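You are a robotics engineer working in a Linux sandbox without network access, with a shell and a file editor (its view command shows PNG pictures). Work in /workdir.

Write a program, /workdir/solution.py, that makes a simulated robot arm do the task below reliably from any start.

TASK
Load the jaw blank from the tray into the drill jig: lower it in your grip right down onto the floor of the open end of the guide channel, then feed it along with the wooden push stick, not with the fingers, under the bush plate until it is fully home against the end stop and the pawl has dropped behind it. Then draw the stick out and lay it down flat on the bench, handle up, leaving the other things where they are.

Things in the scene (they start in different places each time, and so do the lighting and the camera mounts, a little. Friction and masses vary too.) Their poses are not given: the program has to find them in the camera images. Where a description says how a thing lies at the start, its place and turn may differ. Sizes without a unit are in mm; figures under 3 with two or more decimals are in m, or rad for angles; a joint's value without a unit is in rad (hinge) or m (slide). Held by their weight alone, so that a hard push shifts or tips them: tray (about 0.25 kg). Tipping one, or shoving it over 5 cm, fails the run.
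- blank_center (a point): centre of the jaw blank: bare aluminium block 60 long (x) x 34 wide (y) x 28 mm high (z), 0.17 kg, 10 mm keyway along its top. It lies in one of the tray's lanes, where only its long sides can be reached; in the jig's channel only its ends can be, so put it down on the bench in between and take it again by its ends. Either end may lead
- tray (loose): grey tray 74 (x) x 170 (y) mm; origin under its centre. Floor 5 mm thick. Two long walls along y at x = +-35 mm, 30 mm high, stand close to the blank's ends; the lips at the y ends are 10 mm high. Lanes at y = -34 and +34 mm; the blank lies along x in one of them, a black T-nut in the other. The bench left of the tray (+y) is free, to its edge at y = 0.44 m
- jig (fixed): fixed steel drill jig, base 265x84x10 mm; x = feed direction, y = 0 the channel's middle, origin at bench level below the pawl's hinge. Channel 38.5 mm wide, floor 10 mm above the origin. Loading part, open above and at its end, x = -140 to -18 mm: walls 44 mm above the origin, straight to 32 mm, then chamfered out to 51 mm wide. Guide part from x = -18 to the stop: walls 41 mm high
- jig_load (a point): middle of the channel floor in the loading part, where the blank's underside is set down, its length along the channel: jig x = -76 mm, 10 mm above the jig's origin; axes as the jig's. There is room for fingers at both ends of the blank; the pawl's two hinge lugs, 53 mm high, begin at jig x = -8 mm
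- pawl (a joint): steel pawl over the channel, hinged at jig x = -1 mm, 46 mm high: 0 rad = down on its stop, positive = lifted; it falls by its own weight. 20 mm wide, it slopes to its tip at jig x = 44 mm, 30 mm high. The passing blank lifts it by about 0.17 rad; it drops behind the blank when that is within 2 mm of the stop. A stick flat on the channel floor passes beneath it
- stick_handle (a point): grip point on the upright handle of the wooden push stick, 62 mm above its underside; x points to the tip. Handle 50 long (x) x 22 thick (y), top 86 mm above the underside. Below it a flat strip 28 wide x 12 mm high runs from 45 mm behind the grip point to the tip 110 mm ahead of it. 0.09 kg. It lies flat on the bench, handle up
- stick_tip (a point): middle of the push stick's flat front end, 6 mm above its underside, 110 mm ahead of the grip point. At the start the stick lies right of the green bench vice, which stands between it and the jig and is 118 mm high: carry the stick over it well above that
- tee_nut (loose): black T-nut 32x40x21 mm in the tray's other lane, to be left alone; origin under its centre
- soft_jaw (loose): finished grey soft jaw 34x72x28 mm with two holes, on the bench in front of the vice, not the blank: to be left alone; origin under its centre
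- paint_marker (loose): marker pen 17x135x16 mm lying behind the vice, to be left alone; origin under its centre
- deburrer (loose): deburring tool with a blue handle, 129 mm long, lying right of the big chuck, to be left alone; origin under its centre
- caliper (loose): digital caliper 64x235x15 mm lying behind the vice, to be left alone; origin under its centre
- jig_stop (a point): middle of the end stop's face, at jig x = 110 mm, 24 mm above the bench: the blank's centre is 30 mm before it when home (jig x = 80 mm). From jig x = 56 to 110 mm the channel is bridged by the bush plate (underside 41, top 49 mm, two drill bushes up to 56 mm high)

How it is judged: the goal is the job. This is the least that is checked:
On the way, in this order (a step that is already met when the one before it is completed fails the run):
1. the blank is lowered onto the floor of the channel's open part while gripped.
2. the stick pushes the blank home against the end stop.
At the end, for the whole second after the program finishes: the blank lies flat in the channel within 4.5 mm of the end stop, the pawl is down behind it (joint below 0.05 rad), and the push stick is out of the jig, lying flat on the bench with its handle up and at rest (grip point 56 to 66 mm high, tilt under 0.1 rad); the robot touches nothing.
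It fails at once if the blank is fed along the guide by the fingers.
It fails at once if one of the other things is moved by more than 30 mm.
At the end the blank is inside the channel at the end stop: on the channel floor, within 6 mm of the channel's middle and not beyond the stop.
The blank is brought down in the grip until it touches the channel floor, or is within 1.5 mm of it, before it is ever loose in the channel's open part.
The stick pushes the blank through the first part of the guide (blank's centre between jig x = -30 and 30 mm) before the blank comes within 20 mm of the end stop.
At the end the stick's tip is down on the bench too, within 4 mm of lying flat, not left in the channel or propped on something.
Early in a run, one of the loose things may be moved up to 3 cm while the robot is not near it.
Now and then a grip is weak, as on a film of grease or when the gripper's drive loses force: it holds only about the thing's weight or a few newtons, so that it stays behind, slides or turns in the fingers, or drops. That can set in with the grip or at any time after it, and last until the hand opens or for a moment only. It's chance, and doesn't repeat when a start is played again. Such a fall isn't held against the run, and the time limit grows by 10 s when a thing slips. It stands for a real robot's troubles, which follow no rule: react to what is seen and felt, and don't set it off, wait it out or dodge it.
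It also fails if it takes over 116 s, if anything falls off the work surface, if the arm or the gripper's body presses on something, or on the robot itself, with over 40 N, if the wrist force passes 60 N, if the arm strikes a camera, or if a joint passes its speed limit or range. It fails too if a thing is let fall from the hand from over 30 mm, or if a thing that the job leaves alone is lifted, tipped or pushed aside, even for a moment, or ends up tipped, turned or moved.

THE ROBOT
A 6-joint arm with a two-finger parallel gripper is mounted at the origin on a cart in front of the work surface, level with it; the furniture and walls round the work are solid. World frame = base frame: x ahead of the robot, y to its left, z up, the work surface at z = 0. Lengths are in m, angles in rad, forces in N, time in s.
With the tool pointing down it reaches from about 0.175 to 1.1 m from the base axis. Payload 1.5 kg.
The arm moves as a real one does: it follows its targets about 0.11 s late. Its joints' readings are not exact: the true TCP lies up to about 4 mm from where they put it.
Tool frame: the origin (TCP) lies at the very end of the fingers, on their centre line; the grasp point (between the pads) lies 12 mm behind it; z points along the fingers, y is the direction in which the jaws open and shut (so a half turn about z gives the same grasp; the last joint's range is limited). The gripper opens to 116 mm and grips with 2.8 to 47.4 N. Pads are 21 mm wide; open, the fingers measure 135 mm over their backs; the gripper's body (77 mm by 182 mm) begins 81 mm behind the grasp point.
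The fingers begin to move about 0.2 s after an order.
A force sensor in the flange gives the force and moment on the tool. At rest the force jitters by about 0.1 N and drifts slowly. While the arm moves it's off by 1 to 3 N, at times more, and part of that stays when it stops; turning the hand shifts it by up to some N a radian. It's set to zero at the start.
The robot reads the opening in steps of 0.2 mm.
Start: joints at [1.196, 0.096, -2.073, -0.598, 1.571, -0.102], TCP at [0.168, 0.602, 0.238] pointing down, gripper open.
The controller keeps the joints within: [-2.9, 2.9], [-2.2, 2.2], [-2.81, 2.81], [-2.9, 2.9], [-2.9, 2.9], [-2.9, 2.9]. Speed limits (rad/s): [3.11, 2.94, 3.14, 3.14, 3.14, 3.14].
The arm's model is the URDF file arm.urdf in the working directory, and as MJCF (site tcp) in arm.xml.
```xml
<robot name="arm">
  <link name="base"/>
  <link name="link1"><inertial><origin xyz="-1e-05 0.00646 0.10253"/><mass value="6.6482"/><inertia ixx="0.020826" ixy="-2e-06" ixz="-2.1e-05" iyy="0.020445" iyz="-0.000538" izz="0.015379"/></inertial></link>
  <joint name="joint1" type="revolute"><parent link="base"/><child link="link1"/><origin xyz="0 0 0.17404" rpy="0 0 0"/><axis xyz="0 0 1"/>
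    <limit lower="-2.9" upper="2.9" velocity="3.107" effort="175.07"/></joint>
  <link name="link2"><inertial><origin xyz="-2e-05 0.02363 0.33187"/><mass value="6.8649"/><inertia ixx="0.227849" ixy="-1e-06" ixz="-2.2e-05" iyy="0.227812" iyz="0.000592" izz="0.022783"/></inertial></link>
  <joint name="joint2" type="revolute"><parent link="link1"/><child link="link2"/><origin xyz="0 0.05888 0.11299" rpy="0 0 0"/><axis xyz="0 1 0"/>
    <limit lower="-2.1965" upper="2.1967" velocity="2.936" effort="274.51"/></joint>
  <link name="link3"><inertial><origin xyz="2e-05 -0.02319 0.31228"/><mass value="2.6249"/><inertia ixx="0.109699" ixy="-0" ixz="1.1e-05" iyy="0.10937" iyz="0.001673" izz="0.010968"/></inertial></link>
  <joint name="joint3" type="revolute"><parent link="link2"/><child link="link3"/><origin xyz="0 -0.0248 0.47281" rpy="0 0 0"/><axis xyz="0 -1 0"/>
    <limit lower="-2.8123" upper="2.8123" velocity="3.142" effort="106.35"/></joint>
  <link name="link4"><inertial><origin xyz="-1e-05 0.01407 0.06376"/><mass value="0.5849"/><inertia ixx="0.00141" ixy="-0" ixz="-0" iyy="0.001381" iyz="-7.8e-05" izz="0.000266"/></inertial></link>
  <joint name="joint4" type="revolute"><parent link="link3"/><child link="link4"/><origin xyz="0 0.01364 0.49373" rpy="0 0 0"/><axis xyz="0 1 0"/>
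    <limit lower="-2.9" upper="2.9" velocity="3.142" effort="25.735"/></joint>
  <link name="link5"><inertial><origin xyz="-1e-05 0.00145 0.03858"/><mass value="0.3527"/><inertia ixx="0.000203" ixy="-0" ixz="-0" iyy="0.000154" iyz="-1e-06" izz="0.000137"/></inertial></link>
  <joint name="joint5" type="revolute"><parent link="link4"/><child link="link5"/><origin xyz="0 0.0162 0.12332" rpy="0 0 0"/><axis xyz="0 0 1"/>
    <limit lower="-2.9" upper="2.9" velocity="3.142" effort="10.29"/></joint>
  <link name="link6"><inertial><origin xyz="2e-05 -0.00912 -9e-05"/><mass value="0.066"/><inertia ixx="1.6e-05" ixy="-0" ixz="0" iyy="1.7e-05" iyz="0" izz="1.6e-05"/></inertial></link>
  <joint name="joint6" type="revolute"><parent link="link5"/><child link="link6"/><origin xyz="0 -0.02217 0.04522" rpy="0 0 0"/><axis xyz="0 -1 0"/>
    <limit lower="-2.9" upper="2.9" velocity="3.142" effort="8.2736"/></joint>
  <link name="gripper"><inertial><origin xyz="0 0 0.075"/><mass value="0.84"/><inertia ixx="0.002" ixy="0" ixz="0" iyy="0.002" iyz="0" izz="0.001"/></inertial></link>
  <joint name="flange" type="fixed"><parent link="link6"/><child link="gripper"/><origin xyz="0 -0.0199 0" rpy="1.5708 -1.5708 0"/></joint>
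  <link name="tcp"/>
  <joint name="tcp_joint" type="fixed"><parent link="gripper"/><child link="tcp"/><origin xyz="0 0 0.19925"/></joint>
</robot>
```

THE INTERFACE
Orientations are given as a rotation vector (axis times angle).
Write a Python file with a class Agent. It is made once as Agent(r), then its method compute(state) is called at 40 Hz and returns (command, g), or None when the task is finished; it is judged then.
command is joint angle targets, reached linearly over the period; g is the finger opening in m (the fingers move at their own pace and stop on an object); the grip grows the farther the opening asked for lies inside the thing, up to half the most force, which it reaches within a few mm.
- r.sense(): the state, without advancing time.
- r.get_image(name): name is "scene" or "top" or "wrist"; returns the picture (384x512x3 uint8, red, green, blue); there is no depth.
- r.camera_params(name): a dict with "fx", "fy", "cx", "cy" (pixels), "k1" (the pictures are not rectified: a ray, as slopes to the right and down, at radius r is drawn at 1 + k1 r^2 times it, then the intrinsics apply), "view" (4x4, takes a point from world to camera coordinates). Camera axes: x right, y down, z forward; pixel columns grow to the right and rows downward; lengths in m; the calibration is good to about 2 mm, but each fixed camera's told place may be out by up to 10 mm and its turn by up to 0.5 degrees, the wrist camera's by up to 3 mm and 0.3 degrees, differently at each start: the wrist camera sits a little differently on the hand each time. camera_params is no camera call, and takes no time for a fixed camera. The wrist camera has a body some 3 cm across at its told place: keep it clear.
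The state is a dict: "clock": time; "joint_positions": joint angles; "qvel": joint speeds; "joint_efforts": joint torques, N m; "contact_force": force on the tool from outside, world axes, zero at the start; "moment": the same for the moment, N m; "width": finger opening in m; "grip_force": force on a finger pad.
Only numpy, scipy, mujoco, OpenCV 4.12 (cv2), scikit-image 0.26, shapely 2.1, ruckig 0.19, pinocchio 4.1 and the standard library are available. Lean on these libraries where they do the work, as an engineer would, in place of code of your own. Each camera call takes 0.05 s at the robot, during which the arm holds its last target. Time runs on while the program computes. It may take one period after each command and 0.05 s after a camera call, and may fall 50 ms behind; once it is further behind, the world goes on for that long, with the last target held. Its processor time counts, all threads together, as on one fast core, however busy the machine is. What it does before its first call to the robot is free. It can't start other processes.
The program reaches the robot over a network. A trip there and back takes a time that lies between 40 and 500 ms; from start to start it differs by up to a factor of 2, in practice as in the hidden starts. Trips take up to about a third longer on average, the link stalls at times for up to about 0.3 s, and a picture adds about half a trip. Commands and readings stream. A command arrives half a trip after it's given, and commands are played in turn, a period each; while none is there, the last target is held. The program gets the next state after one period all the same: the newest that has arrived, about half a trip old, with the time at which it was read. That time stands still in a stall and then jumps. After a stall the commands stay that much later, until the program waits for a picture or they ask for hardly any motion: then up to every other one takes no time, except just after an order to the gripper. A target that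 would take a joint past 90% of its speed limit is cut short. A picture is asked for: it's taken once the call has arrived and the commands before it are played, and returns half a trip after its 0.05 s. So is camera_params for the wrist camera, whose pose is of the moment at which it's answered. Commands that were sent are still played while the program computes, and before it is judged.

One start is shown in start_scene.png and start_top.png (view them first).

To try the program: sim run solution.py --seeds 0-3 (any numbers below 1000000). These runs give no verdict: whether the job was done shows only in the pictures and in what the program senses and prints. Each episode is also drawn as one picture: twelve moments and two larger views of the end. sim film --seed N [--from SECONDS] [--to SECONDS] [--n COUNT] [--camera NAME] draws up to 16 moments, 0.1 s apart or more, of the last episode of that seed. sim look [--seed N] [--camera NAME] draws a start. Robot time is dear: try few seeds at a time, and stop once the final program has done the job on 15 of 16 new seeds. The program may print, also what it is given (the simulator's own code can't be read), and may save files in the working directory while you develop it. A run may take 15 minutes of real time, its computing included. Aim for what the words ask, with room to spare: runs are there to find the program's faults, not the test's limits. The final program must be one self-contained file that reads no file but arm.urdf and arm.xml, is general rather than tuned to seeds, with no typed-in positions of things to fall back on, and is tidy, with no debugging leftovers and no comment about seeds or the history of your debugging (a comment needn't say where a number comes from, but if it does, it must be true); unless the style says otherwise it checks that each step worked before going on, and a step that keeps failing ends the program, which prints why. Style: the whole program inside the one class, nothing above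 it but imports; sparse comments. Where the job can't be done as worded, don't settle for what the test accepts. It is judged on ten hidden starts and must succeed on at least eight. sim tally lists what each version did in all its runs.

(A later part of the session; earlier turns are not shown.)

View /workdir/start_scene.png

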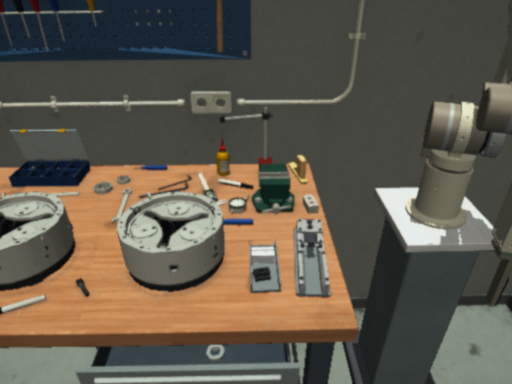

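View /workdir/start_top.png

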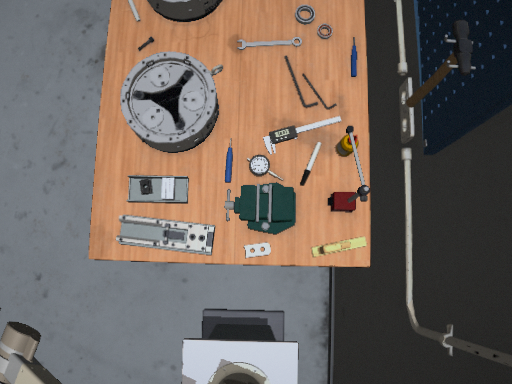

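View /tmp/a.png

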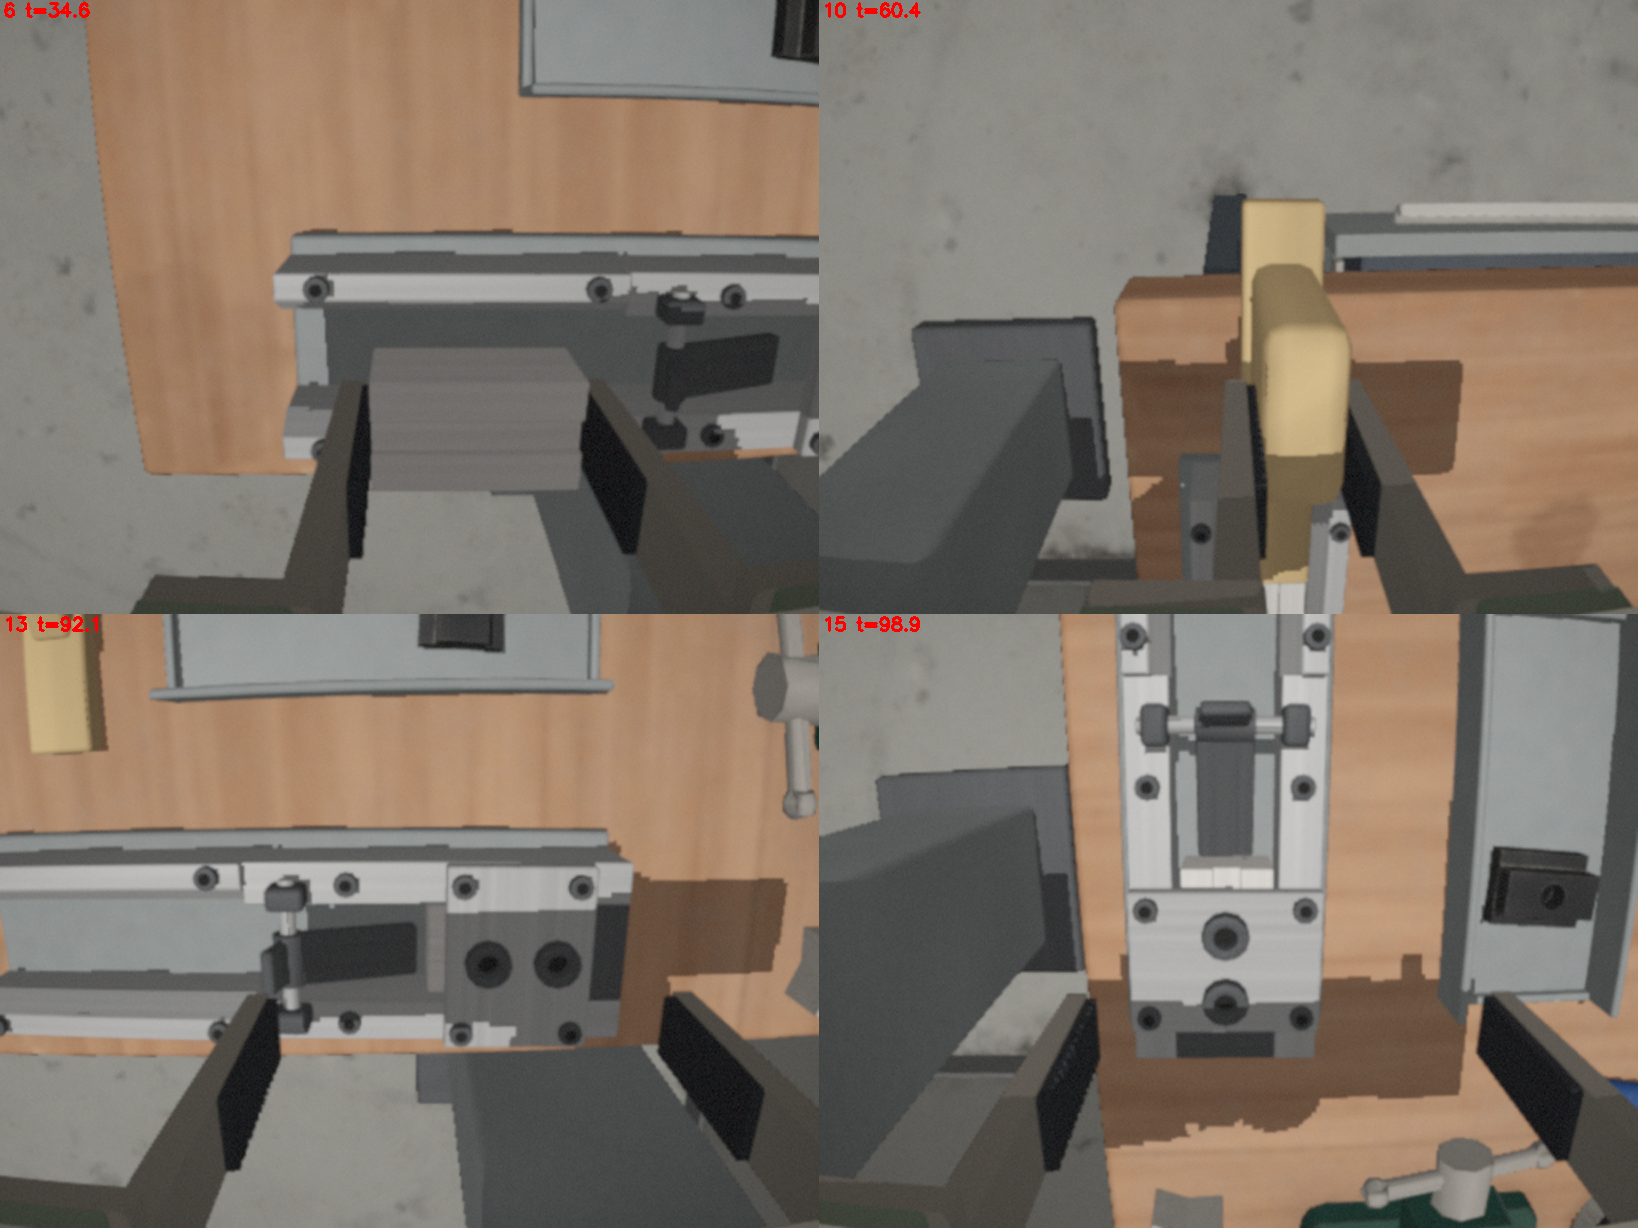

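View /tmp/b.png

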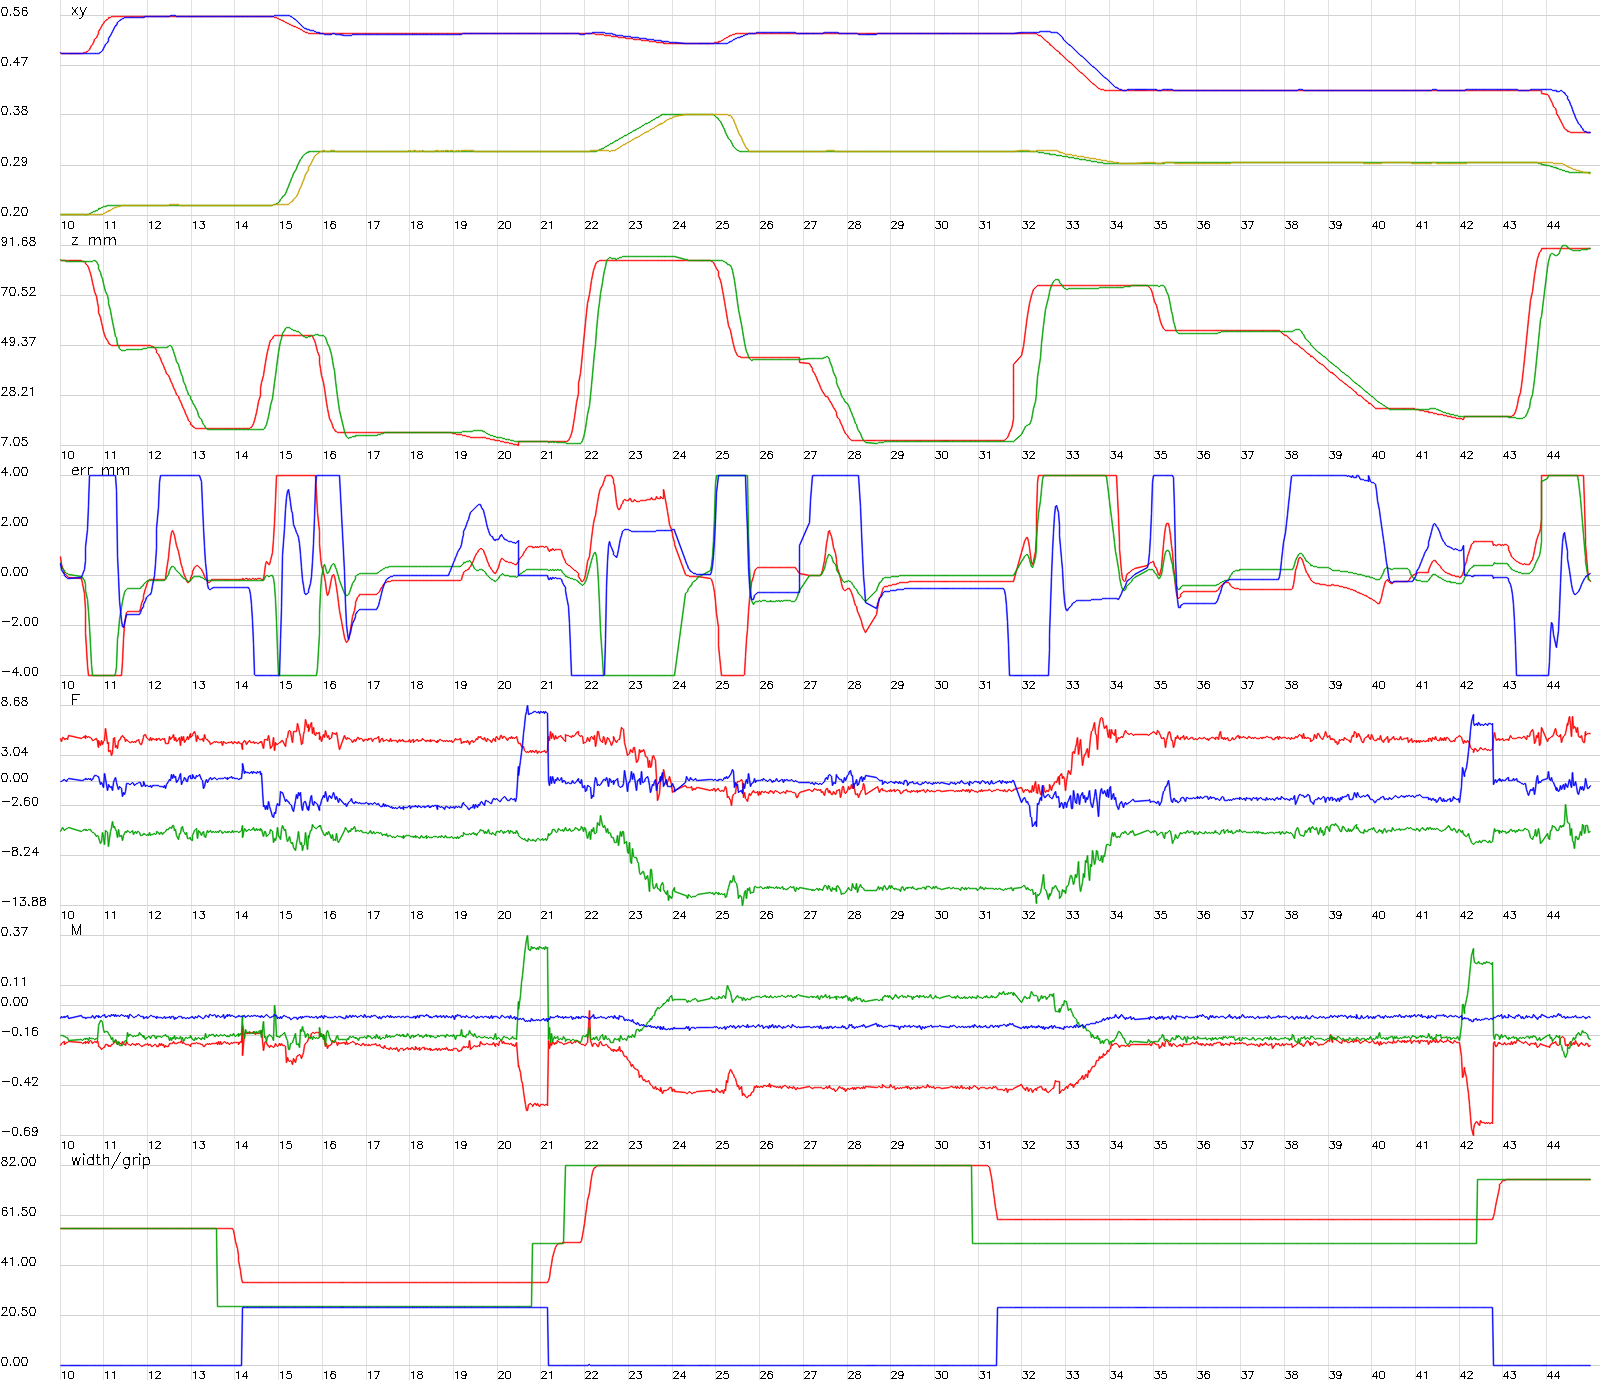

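```bash
cd /workdir; python - <<'E'
s=open('solution.py').read()
head='''from collections import deque
from types import SimpleNamespace

import cv2
import mujoco
import numpy as np
import ruckig
import shapely
from scipy.ndimage import map_coordinates
from scipy.optimize import least_squares
from scipy.spatial.transform import Rotation


class Agent:
    """Loads the blank into the jig and feeds it home with the push stick.

    Poses are (x, y, z, yaw, pitch, roll). A thing's origin is on its underside, the stick's below
    its grip point. The hand points down at zero pitch, and its yaw is the side its camera is on.
    """

    DT = .025
    TRIES = 4
    OPEN = .116
    FIRM = 12.0
    TOUCH_SPEED = .005

    BLANK = (.030, .017, .028)  # half length, half width, height
    BLANK_GRIP_Z = .010
    STICK_TIP = .110
    STICK_MIDDLE = .0325
    STICK_GRIP = (.012, 0, .048)  # the TCP, above the centre of mass
    TRAY_FLOOR = .005
    JIG_FLOOR = .010
    LOAD_X = -.076
    HOME_REAR_X = .050
    CLEAR_OF_PAWL_X = -.035
    OVER_TRAY, OVER_JIG, OVER_VICE = .042, .064, .165

    # Screw sockets and bush bores in the jig's frame: x, y, z, radius.
    MARKS = 1e-3 * np.array(
        [(x, side * y, z, 2.1) for side in (1, -1) for x, y, z in
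         ((-126, 30.2, 48), (-31, 30.2, 48), (19, 27, 45.5), (61, 28, 53.5), (102, 28, 53.5))]
        + [(70, 0, 56, 4), (95, 0, 56, 4)])

    class Fault(Exception):
        pass

    def __init__(self, r):
        cv2.setNumThreads(1)
        self.r = r
        self.model = mujoco.MjModel.from_xml_path("arm.xml")
        self.data = mujoco.MjData(self.model)
        self.otg, self.plan = ruckig.Ruckig(6, self.DT), ruckig.InputParameter(6)
        self.plan.synchronization = ruckig.Synchronization.Phase
        self.stick_bodies = [self.box(-.045, self.STICK_TIP, -.014, .014, 0, .012),
                             self.box(-.024, .024, -.010, .010, .012, .084)]
        self.tray_bodies = [self.box(-.037, .037, -.085, .085, 0, .010)] + [
            self.box(x - .002, x + .002, -.085, .085, 0, .030) for x in (-.035, .035)]
        self.forces, self.track = deque(maxlen=6), deque(maxlen=7)
        self.opening, self.held, self.pushed = self.OPEN, None, False
        self.pose = np.zeros(6)
        self.read(r.sense())
        self.q, self.pose = np.array(self.state["joint_positions"]), self.level(self.tcp)
        self.lens = {name: r.camera_params(name) for name in ("top", "wrist")}
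        self.mount = np.linalg.inv(self.lens["wrist"]["view"] @ self.fk(self.q))
        self.steps = self.job()

    def compute(self, state):
        self.read(state)
        try:
            if self.held and state["width"] < self.held - .004:
                self.held = None
                self.steps.throw(self.Fault("it slipped out of the fingers"))
            else:
                next(self.steps)
        except StopIteration:
            return None
        except self.Fault as fault:
            print(f"Stopped: {fault}")
            return None
        return self.q, self.opening

    def note(self, *a):
        pass

    # ---- The job ----

    def job(self):
        yield from self.retry("find the jig, tray and stick", self.survey)
        yield from self.retry("measure the jig", self.measure_jig)
        yield from self.retry("measure the tray", self.measure_tray)
        yield from self.retry("load the blank", self.load_blank)
        yield from self.retry("feed the blank home", self.feed_blank)
        print("Done: the blank is home, the pawl is down and the stick lies on the bench")

    def retry(self, what, step):
        for _ in range(self.TRIES):
            try:
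                return (yield from step())
            except self.Fault as fault:
                reason = fault
                print(f"At {self.state['clock']:.0f} s, failed to {what}: {reason}")
            yield from self.brake()
            if self.held:
                raise self.Fault(f"cannot {what}, with the hand still full: {reason}")
            if self.opening < self.OPEN:
                self.opening += .020
                yield from self.wait_for_fingers()
        raise self.Fault(f"cannot {what}: {reason}")

    def survey(self):
        shot, rim = (yield from self.look("top")), self.rim
        jig = [(-shot.wood, rim(-.140, .125, -.042, .042, .008, .030)),
               (-shot.light, rim(-.004, .044, -.010, .010, .006, .012)),
               (-shot.light, rim(.062, .103, -.008, .008, .007, .012))]
        tray = [(-shot.wood, rim(-.037, .037, -.085, .085, .008, .020)),
                (shot.light, rim(-.030, .030, .017, .051, .007, .015)),
                (-shot.light, rim(-.016, .016, -.054, -.014, .008, .015))]
        stick = [(shot.yellow, rim(-.0775, .0775, -.014, .014, .008, .015))]
        found, bench = [], np.array([.55, 0, 0, 0, 0, 0])
        for name, probes, z in (("jig", jig, .035), ("tray", tray, .02), ("stick", stick, .01)):
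            pose, _ = self.search(shot, probes, z, bench, (.25, .45), .006, np.pi, .09)
            pose, score = self.search(shot, probes, z, pose, (.012, .012), .002, .12, .02)
            self.note(name, pose, score)
            if score < .35:
                raise self.Fault(f"the {name} does not show in the top picture")
            found.append(pose)
        self.jig, self.tray, stick = found  # the tray's +y is towards the blank's lane
        self.stick = self.at(self.aligned(stick, self.jig[3]), -self.STICK_MIDDLE)

    def measure_jig(self):
        """Two views a quarter turn apart give the jig's pose and the wrist camera's true mount."""
        views, rough = [], self.jig
        for x, y, turn in ((-.100, 0, np.pi), (-.010, .045, np.pi / 2)):
            yield from self.move(self.camera_over(self.at(self.jig, x, y, .125, turn)))
            shot = yield from self.look()
            self.spot_jig(shot)
            views.append((shot, *self.find_marks(shot)))
        self.calibrate(views)
        for pose in (self.tray, self.stick):
            pose[:2] += (self.jig - rough)[:2]

    def measure_tray(self):
        """One view shows the tray, the blank in it and the free bench to its left."""
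        view = self.at(self.aligned(self.tray, self.pose[3]), .07, .08, .18)
        yield from self.move(self.camera_over(view))
        shot = self.overview = yield from self.look()
        pose, _ = self.search(shot, [(-shot.wood, self.rim(-.037, .037, -.085, .085, .006, .010))],
                              .02, self.tray, (.06, .06), .002, .3, .03)
        pose, share = self.fit_outline(shot, -shot.wood, self.tray_bodies, pose)
        self.note("tray", pose, share)
        if share < .5:
            raise self.Fault("the tray does not show")
        self.tray, self.blank = pose, self.at(pose, 0, .034, self.TRAY_FLOOR)
        self.spot_blank(shot, .03)
        self.blank_seen = True

    def load_blank(self):
        if not self.blank_seen:
            yield from self.find_blank()
        if not self.room_for_fingers(by_ends=True):
            yield from self.pick_blank(by_ends=False)
            yield from self.rest_blank()
            yield from self.find_blank()
        yield from self.pick_blank(by_ends=True)
        yield from self.insert_blank()
        yield from self.find_blank()
        x, y, z, yaw = self.relative(self.jig, self.blank)[:4]
        self.note("in jig", x, y, z, yaw)
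        if abs(x - self.LOAD_X) > .015 or abs(y) > .004 or abs(np.sin(yaw)) > .1:
            raise self.Fault("the blank does not lie in the channel")

    def feed_blank(self):
        yield from self.find_stick()
        if not (self.pushed and self.stick_is_parked()):
            yield from self.pick_stick()
            if not self.pushed:
                yield from self.push_home()
            yield from self.draw_stick_out()
            yield from self.park_stick()
            yield from self.find_stick()
            if not self.stick_is_parked():
                raise self.Fault("the stick does not lie flat on the bench")
        yield from self.check_home()

    # ---- The blank ----

    def find_blank(self):
        view = self.aligned(self.level(self.blank), self.pose[3], np.pi / 2)
        view[2] = .11
        yield from self.carry(self.camera_over(self.at(view, .025)), view[2])
        self.spot_blank((yield from self.look()), .07)

    def room_for_fingers(self, by_ends):
        half = self.BLANK[0 if by_ends else 1] + .018
        fingers = self.box(-half, half, -.011, .011, 0, 0)
        fingers = self.footprint(self.at(self.blank, turn=0 if by_ends else np.pi / 2), fingers)
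        walls = [self.footprint(self.tray, wall) for wall in self.tray_bodies[1:]]
        walls += [self.footprint(self.jig, self.box(-.140, .125, y - .007, y + .007, 0, 0)) for y in (-.028, .028)]
        return self.blank[2] > .025 or not shapely.intersects(fingers, walls).any()

    def pick_blank(self, by_ends):
        self.blank_seen = False
        if not self.room_for_fingers(by_ends):
            raise self.Fault("there is no room for the fingers round the blank")
        size = 2 * self.BLANK[0 if by_ends else 1]
        grip = self.at(self.blank, z=self.BLANK_GRIP_Z, turn=np.pi / 2 * by_ends)
        yield from self.grasp(self.aligned(grip, self.jig[3] + np.pi / 2), size, .030)
        self.grip_z = self.tcp[2] - self.blank[2]
        self.follow = "blank"
        if not by_ends and self.blank[2] == self.TRAY_FLOOR:
            off_centre = self.relative(self.tray, self.pose)[0]
            lift = self.at(self.tray, -np.clip(off_centre, -.003, .003)) - self.tray + self.at(self.pose, z=.005)
            yield from self.move(lift)
        yield from self.move(self.at(self.pose, z=.012))

    def rest_blank(self):
        yaw = self.nearest(self.tray[3], self.pose[3], np.pi / 2)
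        spot = self.free_spot(.015, [yaw], .050, self.at(self.jig, self.LOAD_X, .13))
        self.note("rest", spot)
        height = max(self.OVER_TRAY + self.grip_z, self.pose[2])
        yield from self.carry(self.at(spot, z=height), height)
        yield from self.set_down(self.at(spot, z=self.grip_z))
        self.blank = spot
        yield from self.release()

    def insert_blank(self):
        load = self.aligned(self.at(self.jig, self.LOAD_X, 0, self.grip_z, np.pi / 2), self.pose[3])
        height = max(self.OVER_JIG + self.grip_z, self.pose[2])
        yield from self.move(np.r_[self.pose[:3], load[3:]], .01)  # turn while a fall would be harmless
        yield from self.carry(self.at(load, z=.050), height)
        for _ in range(self.TRIES):
            yield from self.settle()
            yield from self.set_down(self.at(load, z=self.JIG_FLOOR), .018)
            underside = self.tcp[2] - self.grip_z
            self.note("floor", underside)
            if underside < self.JIG_FLOOR + .004:
                self.blank = self.at(self.jig, self.LOAD_X, 0, self.JIG_FLOOR)
                return (yield from self.release())
            if underside < .028:
                break
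            # On a chamfer, which pushes towards the channel's middle.
            sideways = self.push[:2] @ (np.cos(load[3]), np.sin(load[3]))
            load = self.at(load, np.copysign(.002, sideways))
            yield from self.move(self.at(load, z=underside + .006))
        yield from self.move(np.r_[self.pose[:2], height + .015, self.pose[3:]])
        yield from self.rest_blank()
        raise self.Fault("the blank did not go down to the channel floor")

    # ---- The stick ----

    def find_stick(self):
        for _ in range(2):
            guess = self.level(self.stick)
            view = self.camera_over(self.at(guess, -.07, -.05, .18 - guess[2], np.pi))
            yield from self.rise(.12)
            self.opening = self.OPEN
            yield from self.carry(view, self.OVER_VICE)
            self.spot_stick((yield from self.look()))
            moved = self.relative(guess, self.stick)
            if np.hypot(*moved[:2]) < .05 and np.cos(moved[3]) > .9:
                break

    def stick_is_parked(self):
        strip = self.footprint(self.stick, self.stick_bodies[0])
        jig = self.footprint(self.jig, self.box(-.140, .125, -.042, .042, 0, 0))
        return self.stick[2] == 0 and not self.stick[4:].any() and not strip.intersects(jig)

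    def pick_stick(self):
        grip = np.r_[self.place(self.stick, self.STICK_GRIP), self.stick[3] + np.pi, -self.stick[4], 0]
        yield from self.grasp(grip, .022, .052)
        self.grip_z = self.STICK_GRIP[2] + self.tcp[2] - grip[2]
        self.follow = "stick"
        if not self.tip_in_guide():
            yield from self.move(self.level(self.at(self.pose, z=.012)))
            if not (yield from self.stick_sits_true()):
                yield from self.set_down(self.wrapped(grip))
                yield from self.release()
                raise self.Fault("the stick slipped as it was lifted")

    def tip_at(self, x, z):
        """The hand pose that has the stick's tip at this jig x and its underside at this height."""
        return self.at(self.jig, x - self.STICK_TIP + self.STICK_GRIP[0], 0, z + self.grip_z, np.pi)

    def tip_x(self):
        return self.relative(self.jig, self.tcp)[0] + self.STICK_TIP - self.STICK_GRIP[0]

    def tip_in_guide(self):
        _, y, z = self.relative(self.jig, self.tcp)[:3]
        return abs(y) < .015 and self.JIG_FLOOR / 2 < z - self.grip_z < .02 and self.tip_x() > self.CLEAR_OF_PAWL_X - .01

    def stick_sits_true(self):
        shot = yield from self.look()
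        expected = self.at(self.level(self.tcp), self.STICK_GRIP[0], 0, -self.grip_z, np.pi)
        pose, share = self.fit_outline(shot, shot.yellow, self.stick_bodies, expected, (0, 1, 2, 4))
        x, _, z, _, pitch, _ = self.relative(expected, pose)
        self.note("in hand", self.relative(expected, pose), share)
        return share > .4 and abs(x) < .004 and abs(z) < .004 and abs(pitch) < .04 and self.state["grip_force"] > self.FIRM

    def push_home(self):
        z = self.JIG_FLOOR + .002
        if not self.tip_in_guide():
            start = self.relative(self.jig, self.blank)[0] - self.BLANK[0] - .008
            if self.tip_x() > .110:
                yield from self.carry(self.tip_at(.110, self.OVER_VICE), self.OVER_VICE + self.grip_z, .09)
            yield from self.carry(self.tip_at(start, self.OVER_JIG), self.OVER_JIG + self.grip_z)
            if not (yield from self.stick_sits_true()):
                yield from self.park_stick()
                raise self.Fault("the stick slipped on the way to the jig")
            if (yield from self.creep(self.tip_at(start, z), .035, 4, .004)) and self.tcp[2] - self.grip_z > z + .003:
                yield from self.park_stick()
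                raise self.Fault("the stick did not go down into the channel")
        else:
            yield from self.move(self.tip_at(self.tip_x(), z))
        yield from self.settle()
        end = self.tip_at(self.HOME_REAR_X + .005, self.pose[2] - self.grip_z)
        stopped = yield from self.creep(end, .045, 6, .010, ride=True)
        reached = self.tip_x()
        self.note("home", stopped, reached, self.pose[2] - self.grip_z)
        self.pushed = stopped and reached > self.HOME_REAR_X - .004
        if not self.pushed:
            yield from self.leave_stick()
            raise self.Fault("the blank jammed" if stopped else "the end stop was not felt")

    def draw_stick_out(self):
        if not self.tip_in_guide():
            return
        z = self.pose[2] - self.grip_z
        yield from self.move(self.tip_at(self.tip_x() - .004, z))
        yield from self.settle()
        snagged = yield from self.creep(self.tip_at(self.CLEAR_OF_PAWL_X, z), .06, 6, ride=True)
        if snagged or not (yield from self.stick_sits_true()):
            yield from self.leave_stick()
            raise self.Fault("the stick did not come back with the hand")

    def leave_stick(self):
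        """Lets go of the stick in the channel if it will lie there, else on the bench."""
        if not self.tip_in_guide():
            return (yield from self.park_stick())
        yield from self.move(self.tip_at(self.tip_x() - .002, self.JIG_FLOOR + .001))
        yield from self.release()

    def park_stick(self):
        yaws = self.jig[3] - np.pi / 2 + np.array([0, -.2, .2])
        spot = self.free_spot(.070, yaws, .045, self.at(self.jig, self.LOAD_X, .13))
        self.note("spot", spot)
        grip = self.at(spot, self.STICK_GRIP[0] - self.STICK_MIDDLE, 0, self.grip_z, np.pi)
        far = self.tip_x() > .110
        height = (self.OVER_VICE if far else self.OVER_JIG) + self.grip_z
        yield from self.carry(self.at(grip, z=.040), height)
        yield from self.set_down(self.wrapped(grip))
        yield from self.release()

    def check_home(self):
        view = self.camera_over(self.at(self.jig, self.HOME_REAR_X, 0, .10, np.pi / 2))
        yield from self.carry(view, .15)
        shot = yield from self.look()
        self.refit_jig(shot)

        def edge(ys, z):
            xs = np.arange(.040, .054, .00025)
            points = np.array([(x + d, y, z) for d in (-.001, .001) for x in xs for y in ys])
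            pixels = self.project(shot, self.place(self.jig, points))
            near, far = map_coordinates(shot.light, pixels.T[::-1], order=1).reshape(2, len(xs), -1)
            return xs, np.median(far - near, axis=1)

        xs, rise = edge(np.outer((-1, 1), (.012, .013, .014, .015)).ravel(), self.JIG_FLOOR + self.BLANK[2])
        rear = xs[np.argmax(rise)], rise.max()
        home = rise[np.abs(xs - self.HOME_REAR_X) < .0015].max() > .4
        xs, rise = edge(np.linspace(-.007, .007, 9), .032)
        self.note("rear", rear, "pawl", xs[np.argmax(rise[xs < .048])], rise[xs < .048].max())
        pawl_down = xs[np.argmax(rise[xs < .048])] < .046
        if not (home and pawl_down):
            self.pushed = False
            raise self.Fault("the pawl is not down" if home else "the blank is not at the end stop")

    # ---- Handling ----

    def grasp(self, grip, size, clearance):
        self.opening = size + .020
        grip = self.wrapped(grip)
        yield from self.carry(self.at(grip, z=clearance), grip[2] + clearance + .02)
        yield from self.settle()
        if (yield from self.creep(grip, .05, 6)):
            raise self.Fault("the fingers met something on the way down")
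        yield from self.settle()
        self.opening = size - .008
        yield from self.wait_for_fingers()
        self.note("grip", self.state["width"], self.state["grip_force"])
        if abs(self.state["width"] - size) > .003:
            raise self.Fault("the grip missed")
        if self.state["grip_force"] < self.FIRM:
            raise self.Fault("the grip is weak")
        self.held = size

    def set_down(self, grip, speed=.030):
        """Lowers what is held until it is felt to touch, at most a little past where it should."""
        yield from self.settle(.002)
        yield from self.creep(self.at(grip, z=-.004), speed, 3.5, .008)

    def release(self):
        self.opening, self.held = self.held + .016, None
        yield from self.wait_for_fingers()

    def wait_for_fingers(self):
        start, widths = self.state["clock"], deque(maxlen=5)
        while (waited := self.state["clock"] - start) < 2.5:
            widths.append(self.state["width"])
            gripping = widths[-1] > self.opening and self.state["grip_force"] > 1
            there = abs(widths[-1] - self.opening) < .001 or gripping
            if waited > .4 and there and np.ptp(widths) < .0003:
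                return
            yield

    # ---- Motion ----

    def read(self, state):
        self.state = state
        hand = self.fk(state["joint_positions"])
        angles = Rotation.from_matrix(hand[:3, :3] * (1, -1, -1)).as_euler("ZYX")
        self.tcp = self.aligned(np.r_[hand[:3, 3], angles], self.pose[3], 2 * np.pi)
        if not self.track or state["clock"] > self.track[-1][0]:
            self.track.append((state["clock"], self.tcp))
            self.forces.append(np.array(state["contact_force"]))
        if self.held and self.follow == "blank":
            self.blank = self.at(self.level(self.tcp), z=-self.tcp[2])
        elif self.held:
            self.stick = self.at(self.level(self.tcp), self.STICK_GRIP[0], 0, -self.tcp[2], -np.pi)

    def fk(self, q):
        self.data.qpos[:] = q
        mujoco.mj_kinematics(self.model, self.data)
        site, frame = self.data.site("tcp"), np.eye(4)
        frame[:3, :3], frame[:3, 3] = site.xmat.reshape(3, 3), site.xpos
        return frame

    def command(self, pose):
        goal = Rotation.from_euler("ZYX", pose[3:]).as_matrix() * (1, -1, -1)
        q, jac = self.q.copy(), np.zeros((6, 6))
        for _ in range(3):
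            hand = self.fk(q)
            mujoco.mj_comPos(self.model, self.data)
            mujoco.mj_jacSite(self.model, self.data, jac[:3], jac[3:], self.model.site("tcp").id)
            turn = Rotation.from_matrix(goal @ hand[:3, :3].T).as_rotvec()
            q += np.linalg.solve(jac, np.r_[pose[:3] - hand[:3, 3], turn])
        if np.any(np.abs(q) > self.model.jnt_range[:, 1] - .02):
            raise self.Fault("the pose is out of reach")
        self.q, self.pose = q, np.array(pose)

    def move(self, goal, blend=0.0):
        """Straight move; with blend, the next move takes over that far before the goal."""
        plan, out, goal = self.plan, ruckig.OutputParameter(6), self.wrapped(goal)
        plan.max_velocity = [.35] * 3 + [1.6] * 3
        plan.max_acceleration = [.5 if self.held else .8] * 3 + [4.] * 3
        plan.max_jerk = [4.] * 3 + [25.] * 3
        plan.current_position, plan.target_position = self.pose, goal
        while not blend or np.linalg.norm((goal - self.pose) * (1, 1, 1, .1, .1, .1)) > blend:
            result = self.otg.update(plan, out)
            out.pass_to_input(plan)
            self.command(np.array(out.new_position))
            yield
            if result != ruckig.Result.Working:
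                break

    def brake(self):
        speed = np.array(self.plan.current_velocity)
        if np.abs(speed).max() > 1e-6:
            yield from self.move(self.pose + np.r_[speed[:2] * .2, max(speed[2], 0) * .2, speed[3:] * .2])
        else:
            self.command(np.r_[self.tcp[:3], self.pose[3:]])
            yield

    def rise(self, height):
        if self.pose[2] < height:
            yield from self.move(np.r_[self.pose[:2], height, self.pose[3:]], .003)

    def carry(self, goal, height, blend=0.0):
        """Up to the height, across, and down to the goal."""
        yield from self.rise(height)
        if goal[2] < height:
            yield from self.move(np.r_[goal[:2], height, goal[3:]], .003)
        yield from self.move(goal, blend)

    def creep(self, goal, speed, limit, slow=0.0, ride=False):
        """Guarded straight move, at touching speed for the last slow metres.

        With ride, the hand gives way upwards. Returns True if a force against the move ended it."""
        start, zero = self.pose.copy(), np.mean(self.forces, axis=0)
        length = np.linalg.norm((goal - start)[:3])
        along, sent, rate = (self.wrapped(goal) - start) / length, 0.0, 0.0
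        ceiling, deadline = start[2] + .004, self.state["clock"] + 3 * length / speed + 5
        while self.state["clock"] < deadline:
            done = (self.tcp - start)[:3] @ along[:3]
            self.push = np.mean(list(self.forces)[-3:], axis=0) - zero
            if -self.push @ along[:3] > limit:
                self.command(start + along * done)
                self.note("contact", self.push, sent - done)
                return True
            if sent == length and done > length - .0015:
                return False
            if ride and self.push[2] > 2.5:
                start[2] = min(start[2] + .002 * self.DT, ceiling)
            rate = min(speed, rate + .25 * self.DT, np.sqrt(.25 * max(length - slow - sent, 0)) + self.TOUCH_SPEED)
            # The lead over the reading is bounded, so a stalled link can't drive the hand on blind.
            sent = max(sent, min(sent + rate * self.DT, length, done + .002 + .4 * speed))
            self.command(start + along * sent)
            yield
        return True

    def settle(self, drift=.0003):
        """Waits until the arm has come to rest; joint friction may leave it a little off target."""
        start = self.state["clock"]
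        while self.state["clock"] < start + 2:
            motion = np.ptp([tcp[:4] for _, tcp in self.track], axis=0) * (1, 1, 1, .1)
            error = (self.tcp - self.pose)[:4] * (1, 1, 1, .1)
            if self.track[0][0] >= start and np.linalg.norm(motion) < drift and np.linalg.norm(error) < .002 + drift:
                return
            yield

    # ---- Geometry ----

    @staticmethod
    def at(pose, x=0.0, y=0.0, z=0.0, turn=0.0):
        c, s = np.cos(pose[3]), np.sin(pose[3])
        return pose + (c * x - s * y, s * x + c * y, z, turn, 0, 0)

    @staticmethod
    def relative(frame, pose):
        offset = pose - frame
        return np.r_[Rotation.from_euler("z", -frame[3]).apply(offset[:3]), offset[3:]]

    @staticmethod
    def level(pose):
        return pose * (1, 1, 1, 1, 0, 0)

    @staticmethod
    def nearest(yaw, other, period):
        return yaw + period * np.round((other - yaw) / period)

    def aligned(self, pose, yaw, period=np.pi):
        return np.r_[pose[:3], self.nearest(pose[3], yaw, period), pose[4:]]

    def wrapped(self, pose):
        """The same hand pose, with the yaw that is within the last joint's range."""
        return self.aligned(pose, np.arctan2(pose[1], pose[0]) - .08, 2 * np.pi)

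    def camera_over(self, pose):
        return self.at(pose, -self.mount[0, 3], self.mount[1, 3])

    @staticmethod
    def place(pose, points):
        return Rotation.from_euler("ZYX", pose[3:]).apply(points) + pose[:3]

    @staticmethod
    def box(x0, x1, y0, y1, z0, z1):
        return np.array([(x, y, z) for x in (x0, x1) for y in (y0, y1) for z in (z0, z1)])

    def footprint(self, pose, body):
        return shapely.multipoints(self.place(pose, body)[:, :2]).convex_hull

    # ---- Vision ----

    def look(self, name="wrist"):
        yield from self.settle()
        image = self.r.get_image(name)
        self.read(self.r.sense())
        return self.develop(name, image, self.fk(self.state["joint_positions"]))

'''
v=s[s.index("    def develop("):]
v=v.replace("def search(self, shot, probes, guess, reach, step, turn, turn_step):","def search(self, shot, probes, height, guess, reach, step, turn, turn_step):")
v=v.replace('''"""The level pose at which most probe pairs are higher inside than outside, and their share."""''','''"""The level pose at which most probe pairs, at that height, are higher inside than outside."""''')
v=v.replace("""        planes = [self.flatten(shot, channel, guess, (nx + pad, ny + pad), step) for channel, _ in probes]""","""        centre = self.at(guess, z=height)
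        planes = [self.flatten(shot, channel, centre, (nx + pad, ny + pad), step) for channel, _ in probes]""")
v=v.replace("""np.array([guess[0] + (u - nx) * step, guess[1] + (v - ny) * step, guess[2], yaw]), top""","""np.r_[guess[:3] + ((u - nx) * step, (v - ny) * step, 0), yaw, 0, 0], top""")
v=v.replace("pose, free, spans=(8, 4, 3)):","pose, free=(0, 1, 3), spans=(12, 6, 3)):")
v=v.replace("""        pose, score = self.search(shot, [(-shot.light / 4, pairs)], self.at(self.jig, z=.05),
                                  (.04, .04), .001, .08, .01)
        self.note("spot jig", pose, score)
        return self.at(pose, z=-.05)""","""        self.jig, _ = self.search(shot, [(-shot.light / 4, pairs)], .05, self.jig, (.04, .04), .001, .08, .01)""")
v=v.replace("self.jig + (v[0], v[1], 0, v[2]),","self.jig + (v[0], v[1], 0, v[2], 0, 0),")
a=v.index("    def spot_blank(");b=v.index("    def free_spot(")
v=v[:a]+'''    def support(self, pose):
        """The height of what is known to lie under this place."""
        x, y = self.relative(self.jig, pose)[:2]
        if -.140 < x < .125 and abs(y) < .036:
            return self.JIG_FLOOR if abs(y) < .010 and abs(np.sin(pose[3] - self.jig[3])) < .2 else .044
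        x, y = self.relative(self.tray, pose)[:2]
        return self.TRAY_FLOOR if abs(x) < .037 and abs(y) < .085 else 0.0

    def spot_blank(self, shot, reach):
        x, y, z = self.BLANK
        pose, score = self.search(shot, [(shot.metal, self.rim(-x, x, -y, y, .003, .006))], z,
                                  np.r_[self.blank[:2], .005, self.blank[3:]], (reach, reach), .0015, np.pi / 2, .05)
        pose[2] = self.support(pose)
        pose, share = self.fit_outline(shot, shot.metal, [self.box(-x, x, -y, y, z, z)], pose, spans=(5, 3))
        self.note("blank", pose, score, share)
        if share < .6:
            raise self.Fault("the blank does not show lying flat")
        self.blank = pose

    def spot_stick(self, shot):
        guess = self.at(self.stick, self.STICK_MIDDLE, 0, -self.stick[2])
        middle, score = self.search(shot, [(shot.yellow, self.rim(-.0775, .0775, -.014, .014, .006, .012))],
                                    .01, guess, (.12, .12), .003, np.pi / 2, .05)
        middle[2] = self.support(middle)
        fits = [self.fit_outline(shot, shot.yellow, self.stick_bodies,
                                 self.at(self.at(middle, turn=turn), -self.STICK_MIDDLE)) for turn in (0, np.pi)]
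        pose, share = max(fits, key=lambda fit: fit[1])
        tilted, tilted_share = self.fit_outline(shot, shot.yellow, self.stick_bodies, pose, (0, 1, 2, 3, 4))
        self.note("stick", score, pose, share, tilted, tilted_share)
        if tilted_share > share and (abs(tilted[4]) > .05 or abs(tilted[2] - pose[2]) > .006):
            pose, share = tilted, tilted_share
        if share < .65:
            raise self.Fault("the stick does not show with its handle up")
        self.stick = pose

'''+v[b:]
v=v.replace("self.bench, self.bench.wood","self.overview, self.overview.wood").replace("(v - half) * step, 0, yaw)))","(v - half) * step, 0, yaw, 0, 0)))")
open('solution.py','w').write(head+v)
E
cat > dev/t_r.py <<'E'
from off import *
D=pickle.load(open('data/run_496762.pkl','rb'));S=D['S']
r=R(D['lens'],D['L'][0][0]);a=A(r)
p6=lambda p:np.r_[p,0,0]
def sh(k):
    s=S[k];a.mount=s['mount'];a.jig=p6(s['jig']);a.blank=p6(s['blank']);a.stick=p6(s['stick']);return a.develop('wrist',s['im'],s['hand'])
def drive(g):
    try:
        while 1: next(g)
    except StopIteration as e: return e.value
def nop(*x,**k):
    return;yield
a.move=a.carry=nop
def setlook(shot):
    def look(name='wrist'):
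        return shot;yield
    a.look=look
I=[]
a.tray=p6(S[3]['tray']);a.pose=p6(S[3]['pose']);s=sh(3);setlook(s);drive(a.measure_tray());I.append(show(a,s,S[3]['im'],[(a.tray,a.tray_bodies)],1.5));print(a.relative(a.tray,a.blank),a.room_for_fingers(True),a.room_for_fingers(False))
for k in (5,7):
    t=time.process_time();s=sh(k);a.spot_blank(s,.07);print(time.process_time()-t,a.room_for_fingers(True),a.room_for_fingers(False))
for k in (8,12):
    t=time.process_time();s=sh(k);a.spot_stick(s);print(time.process_time()-t,a.stick_is_parked())
for k in (9,10,11):
    s=sh(k);setlook(s);h=s.hand;a.tcp=np.r_[h[:3,3],np.arctan2(h[1,0],h[0,0]),0,0];a.grip_z=.048;drive(a.stick_sits_true())
    I.append(show(a,s,S[k]['im'],[(a.at(a.tcp,.012,0,-.048,np.pi),a.stick_bodies)],1.5))
for k in (13,14,15):
    s=sh(k);setlook(s)
    try: drive(a.check_home())
    except a.Fault as e: print(e)
sheet('/tmp/a.png',I)
E
python dev/t_r.py
```

View /tmp/a.png

```text
   tray [ 0.5545  0.188   0.     -0.0246  0.      0.    ] 1.0000
   blank [ 0.5572  0.2211  0.005  -0.0307  0.      0.    ] 0.9730 1.0000
[ 0.0018  0.0331  0.005  -0.0061  0.      0.    ] False True
   blank [ 0.5275  0.3168  0.     -0.0292  0.      0.    ] 1.0000 1.0000
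0.03705153900000013 True True
   blank [ 0.4267  0.2961  0.01   -1.5981  0.      0.    ] 0.9992 1.0000
0.035793707999999924 True False
   stick 0.7520 [ 0.4    -0.2048  0.     -1.468   0.      0.    ] 0.9889 [ 0.4003 -0.2053 -0.0025 -1.468  -0.0011  0.    ] 0.9778
0.06656453100000004 True
   stick 0.7511 [ 0.612   0.3159  0.     -3.1653  0.      0.    ] 0.9556 [ 0.6113  0.3154 -0.0029 -3.1671 -0.0045  0.    ] 0.9778
0.0713249159999998 True
   in hand [-0.0008 -0.0003  0.0026  0.      0.031   0.    ] 0.7000
   in hand [-0.0009 -0.0004  0.0026  0.      0.0369  0.    ] 0.6778
   in hand [ 0.0004  0.     -0.0017  0.     -0.0006  0.    ] 0.5222
   refit [-0.7981 -0.0327] 1.5957 9
   rear (0.0488 0.9670) pawl 0.0448 2.0914
   refit [0.4039 0.0554] 0.4122 10
   rear (0.0490 1.6002) pawl 0.0478 2.2530
the pawl is not down
   refit [-0.3688 -0.032 ] 0.4478 9
   rear (0.0490 1.7209) pawl 0.0453 1.5482
```

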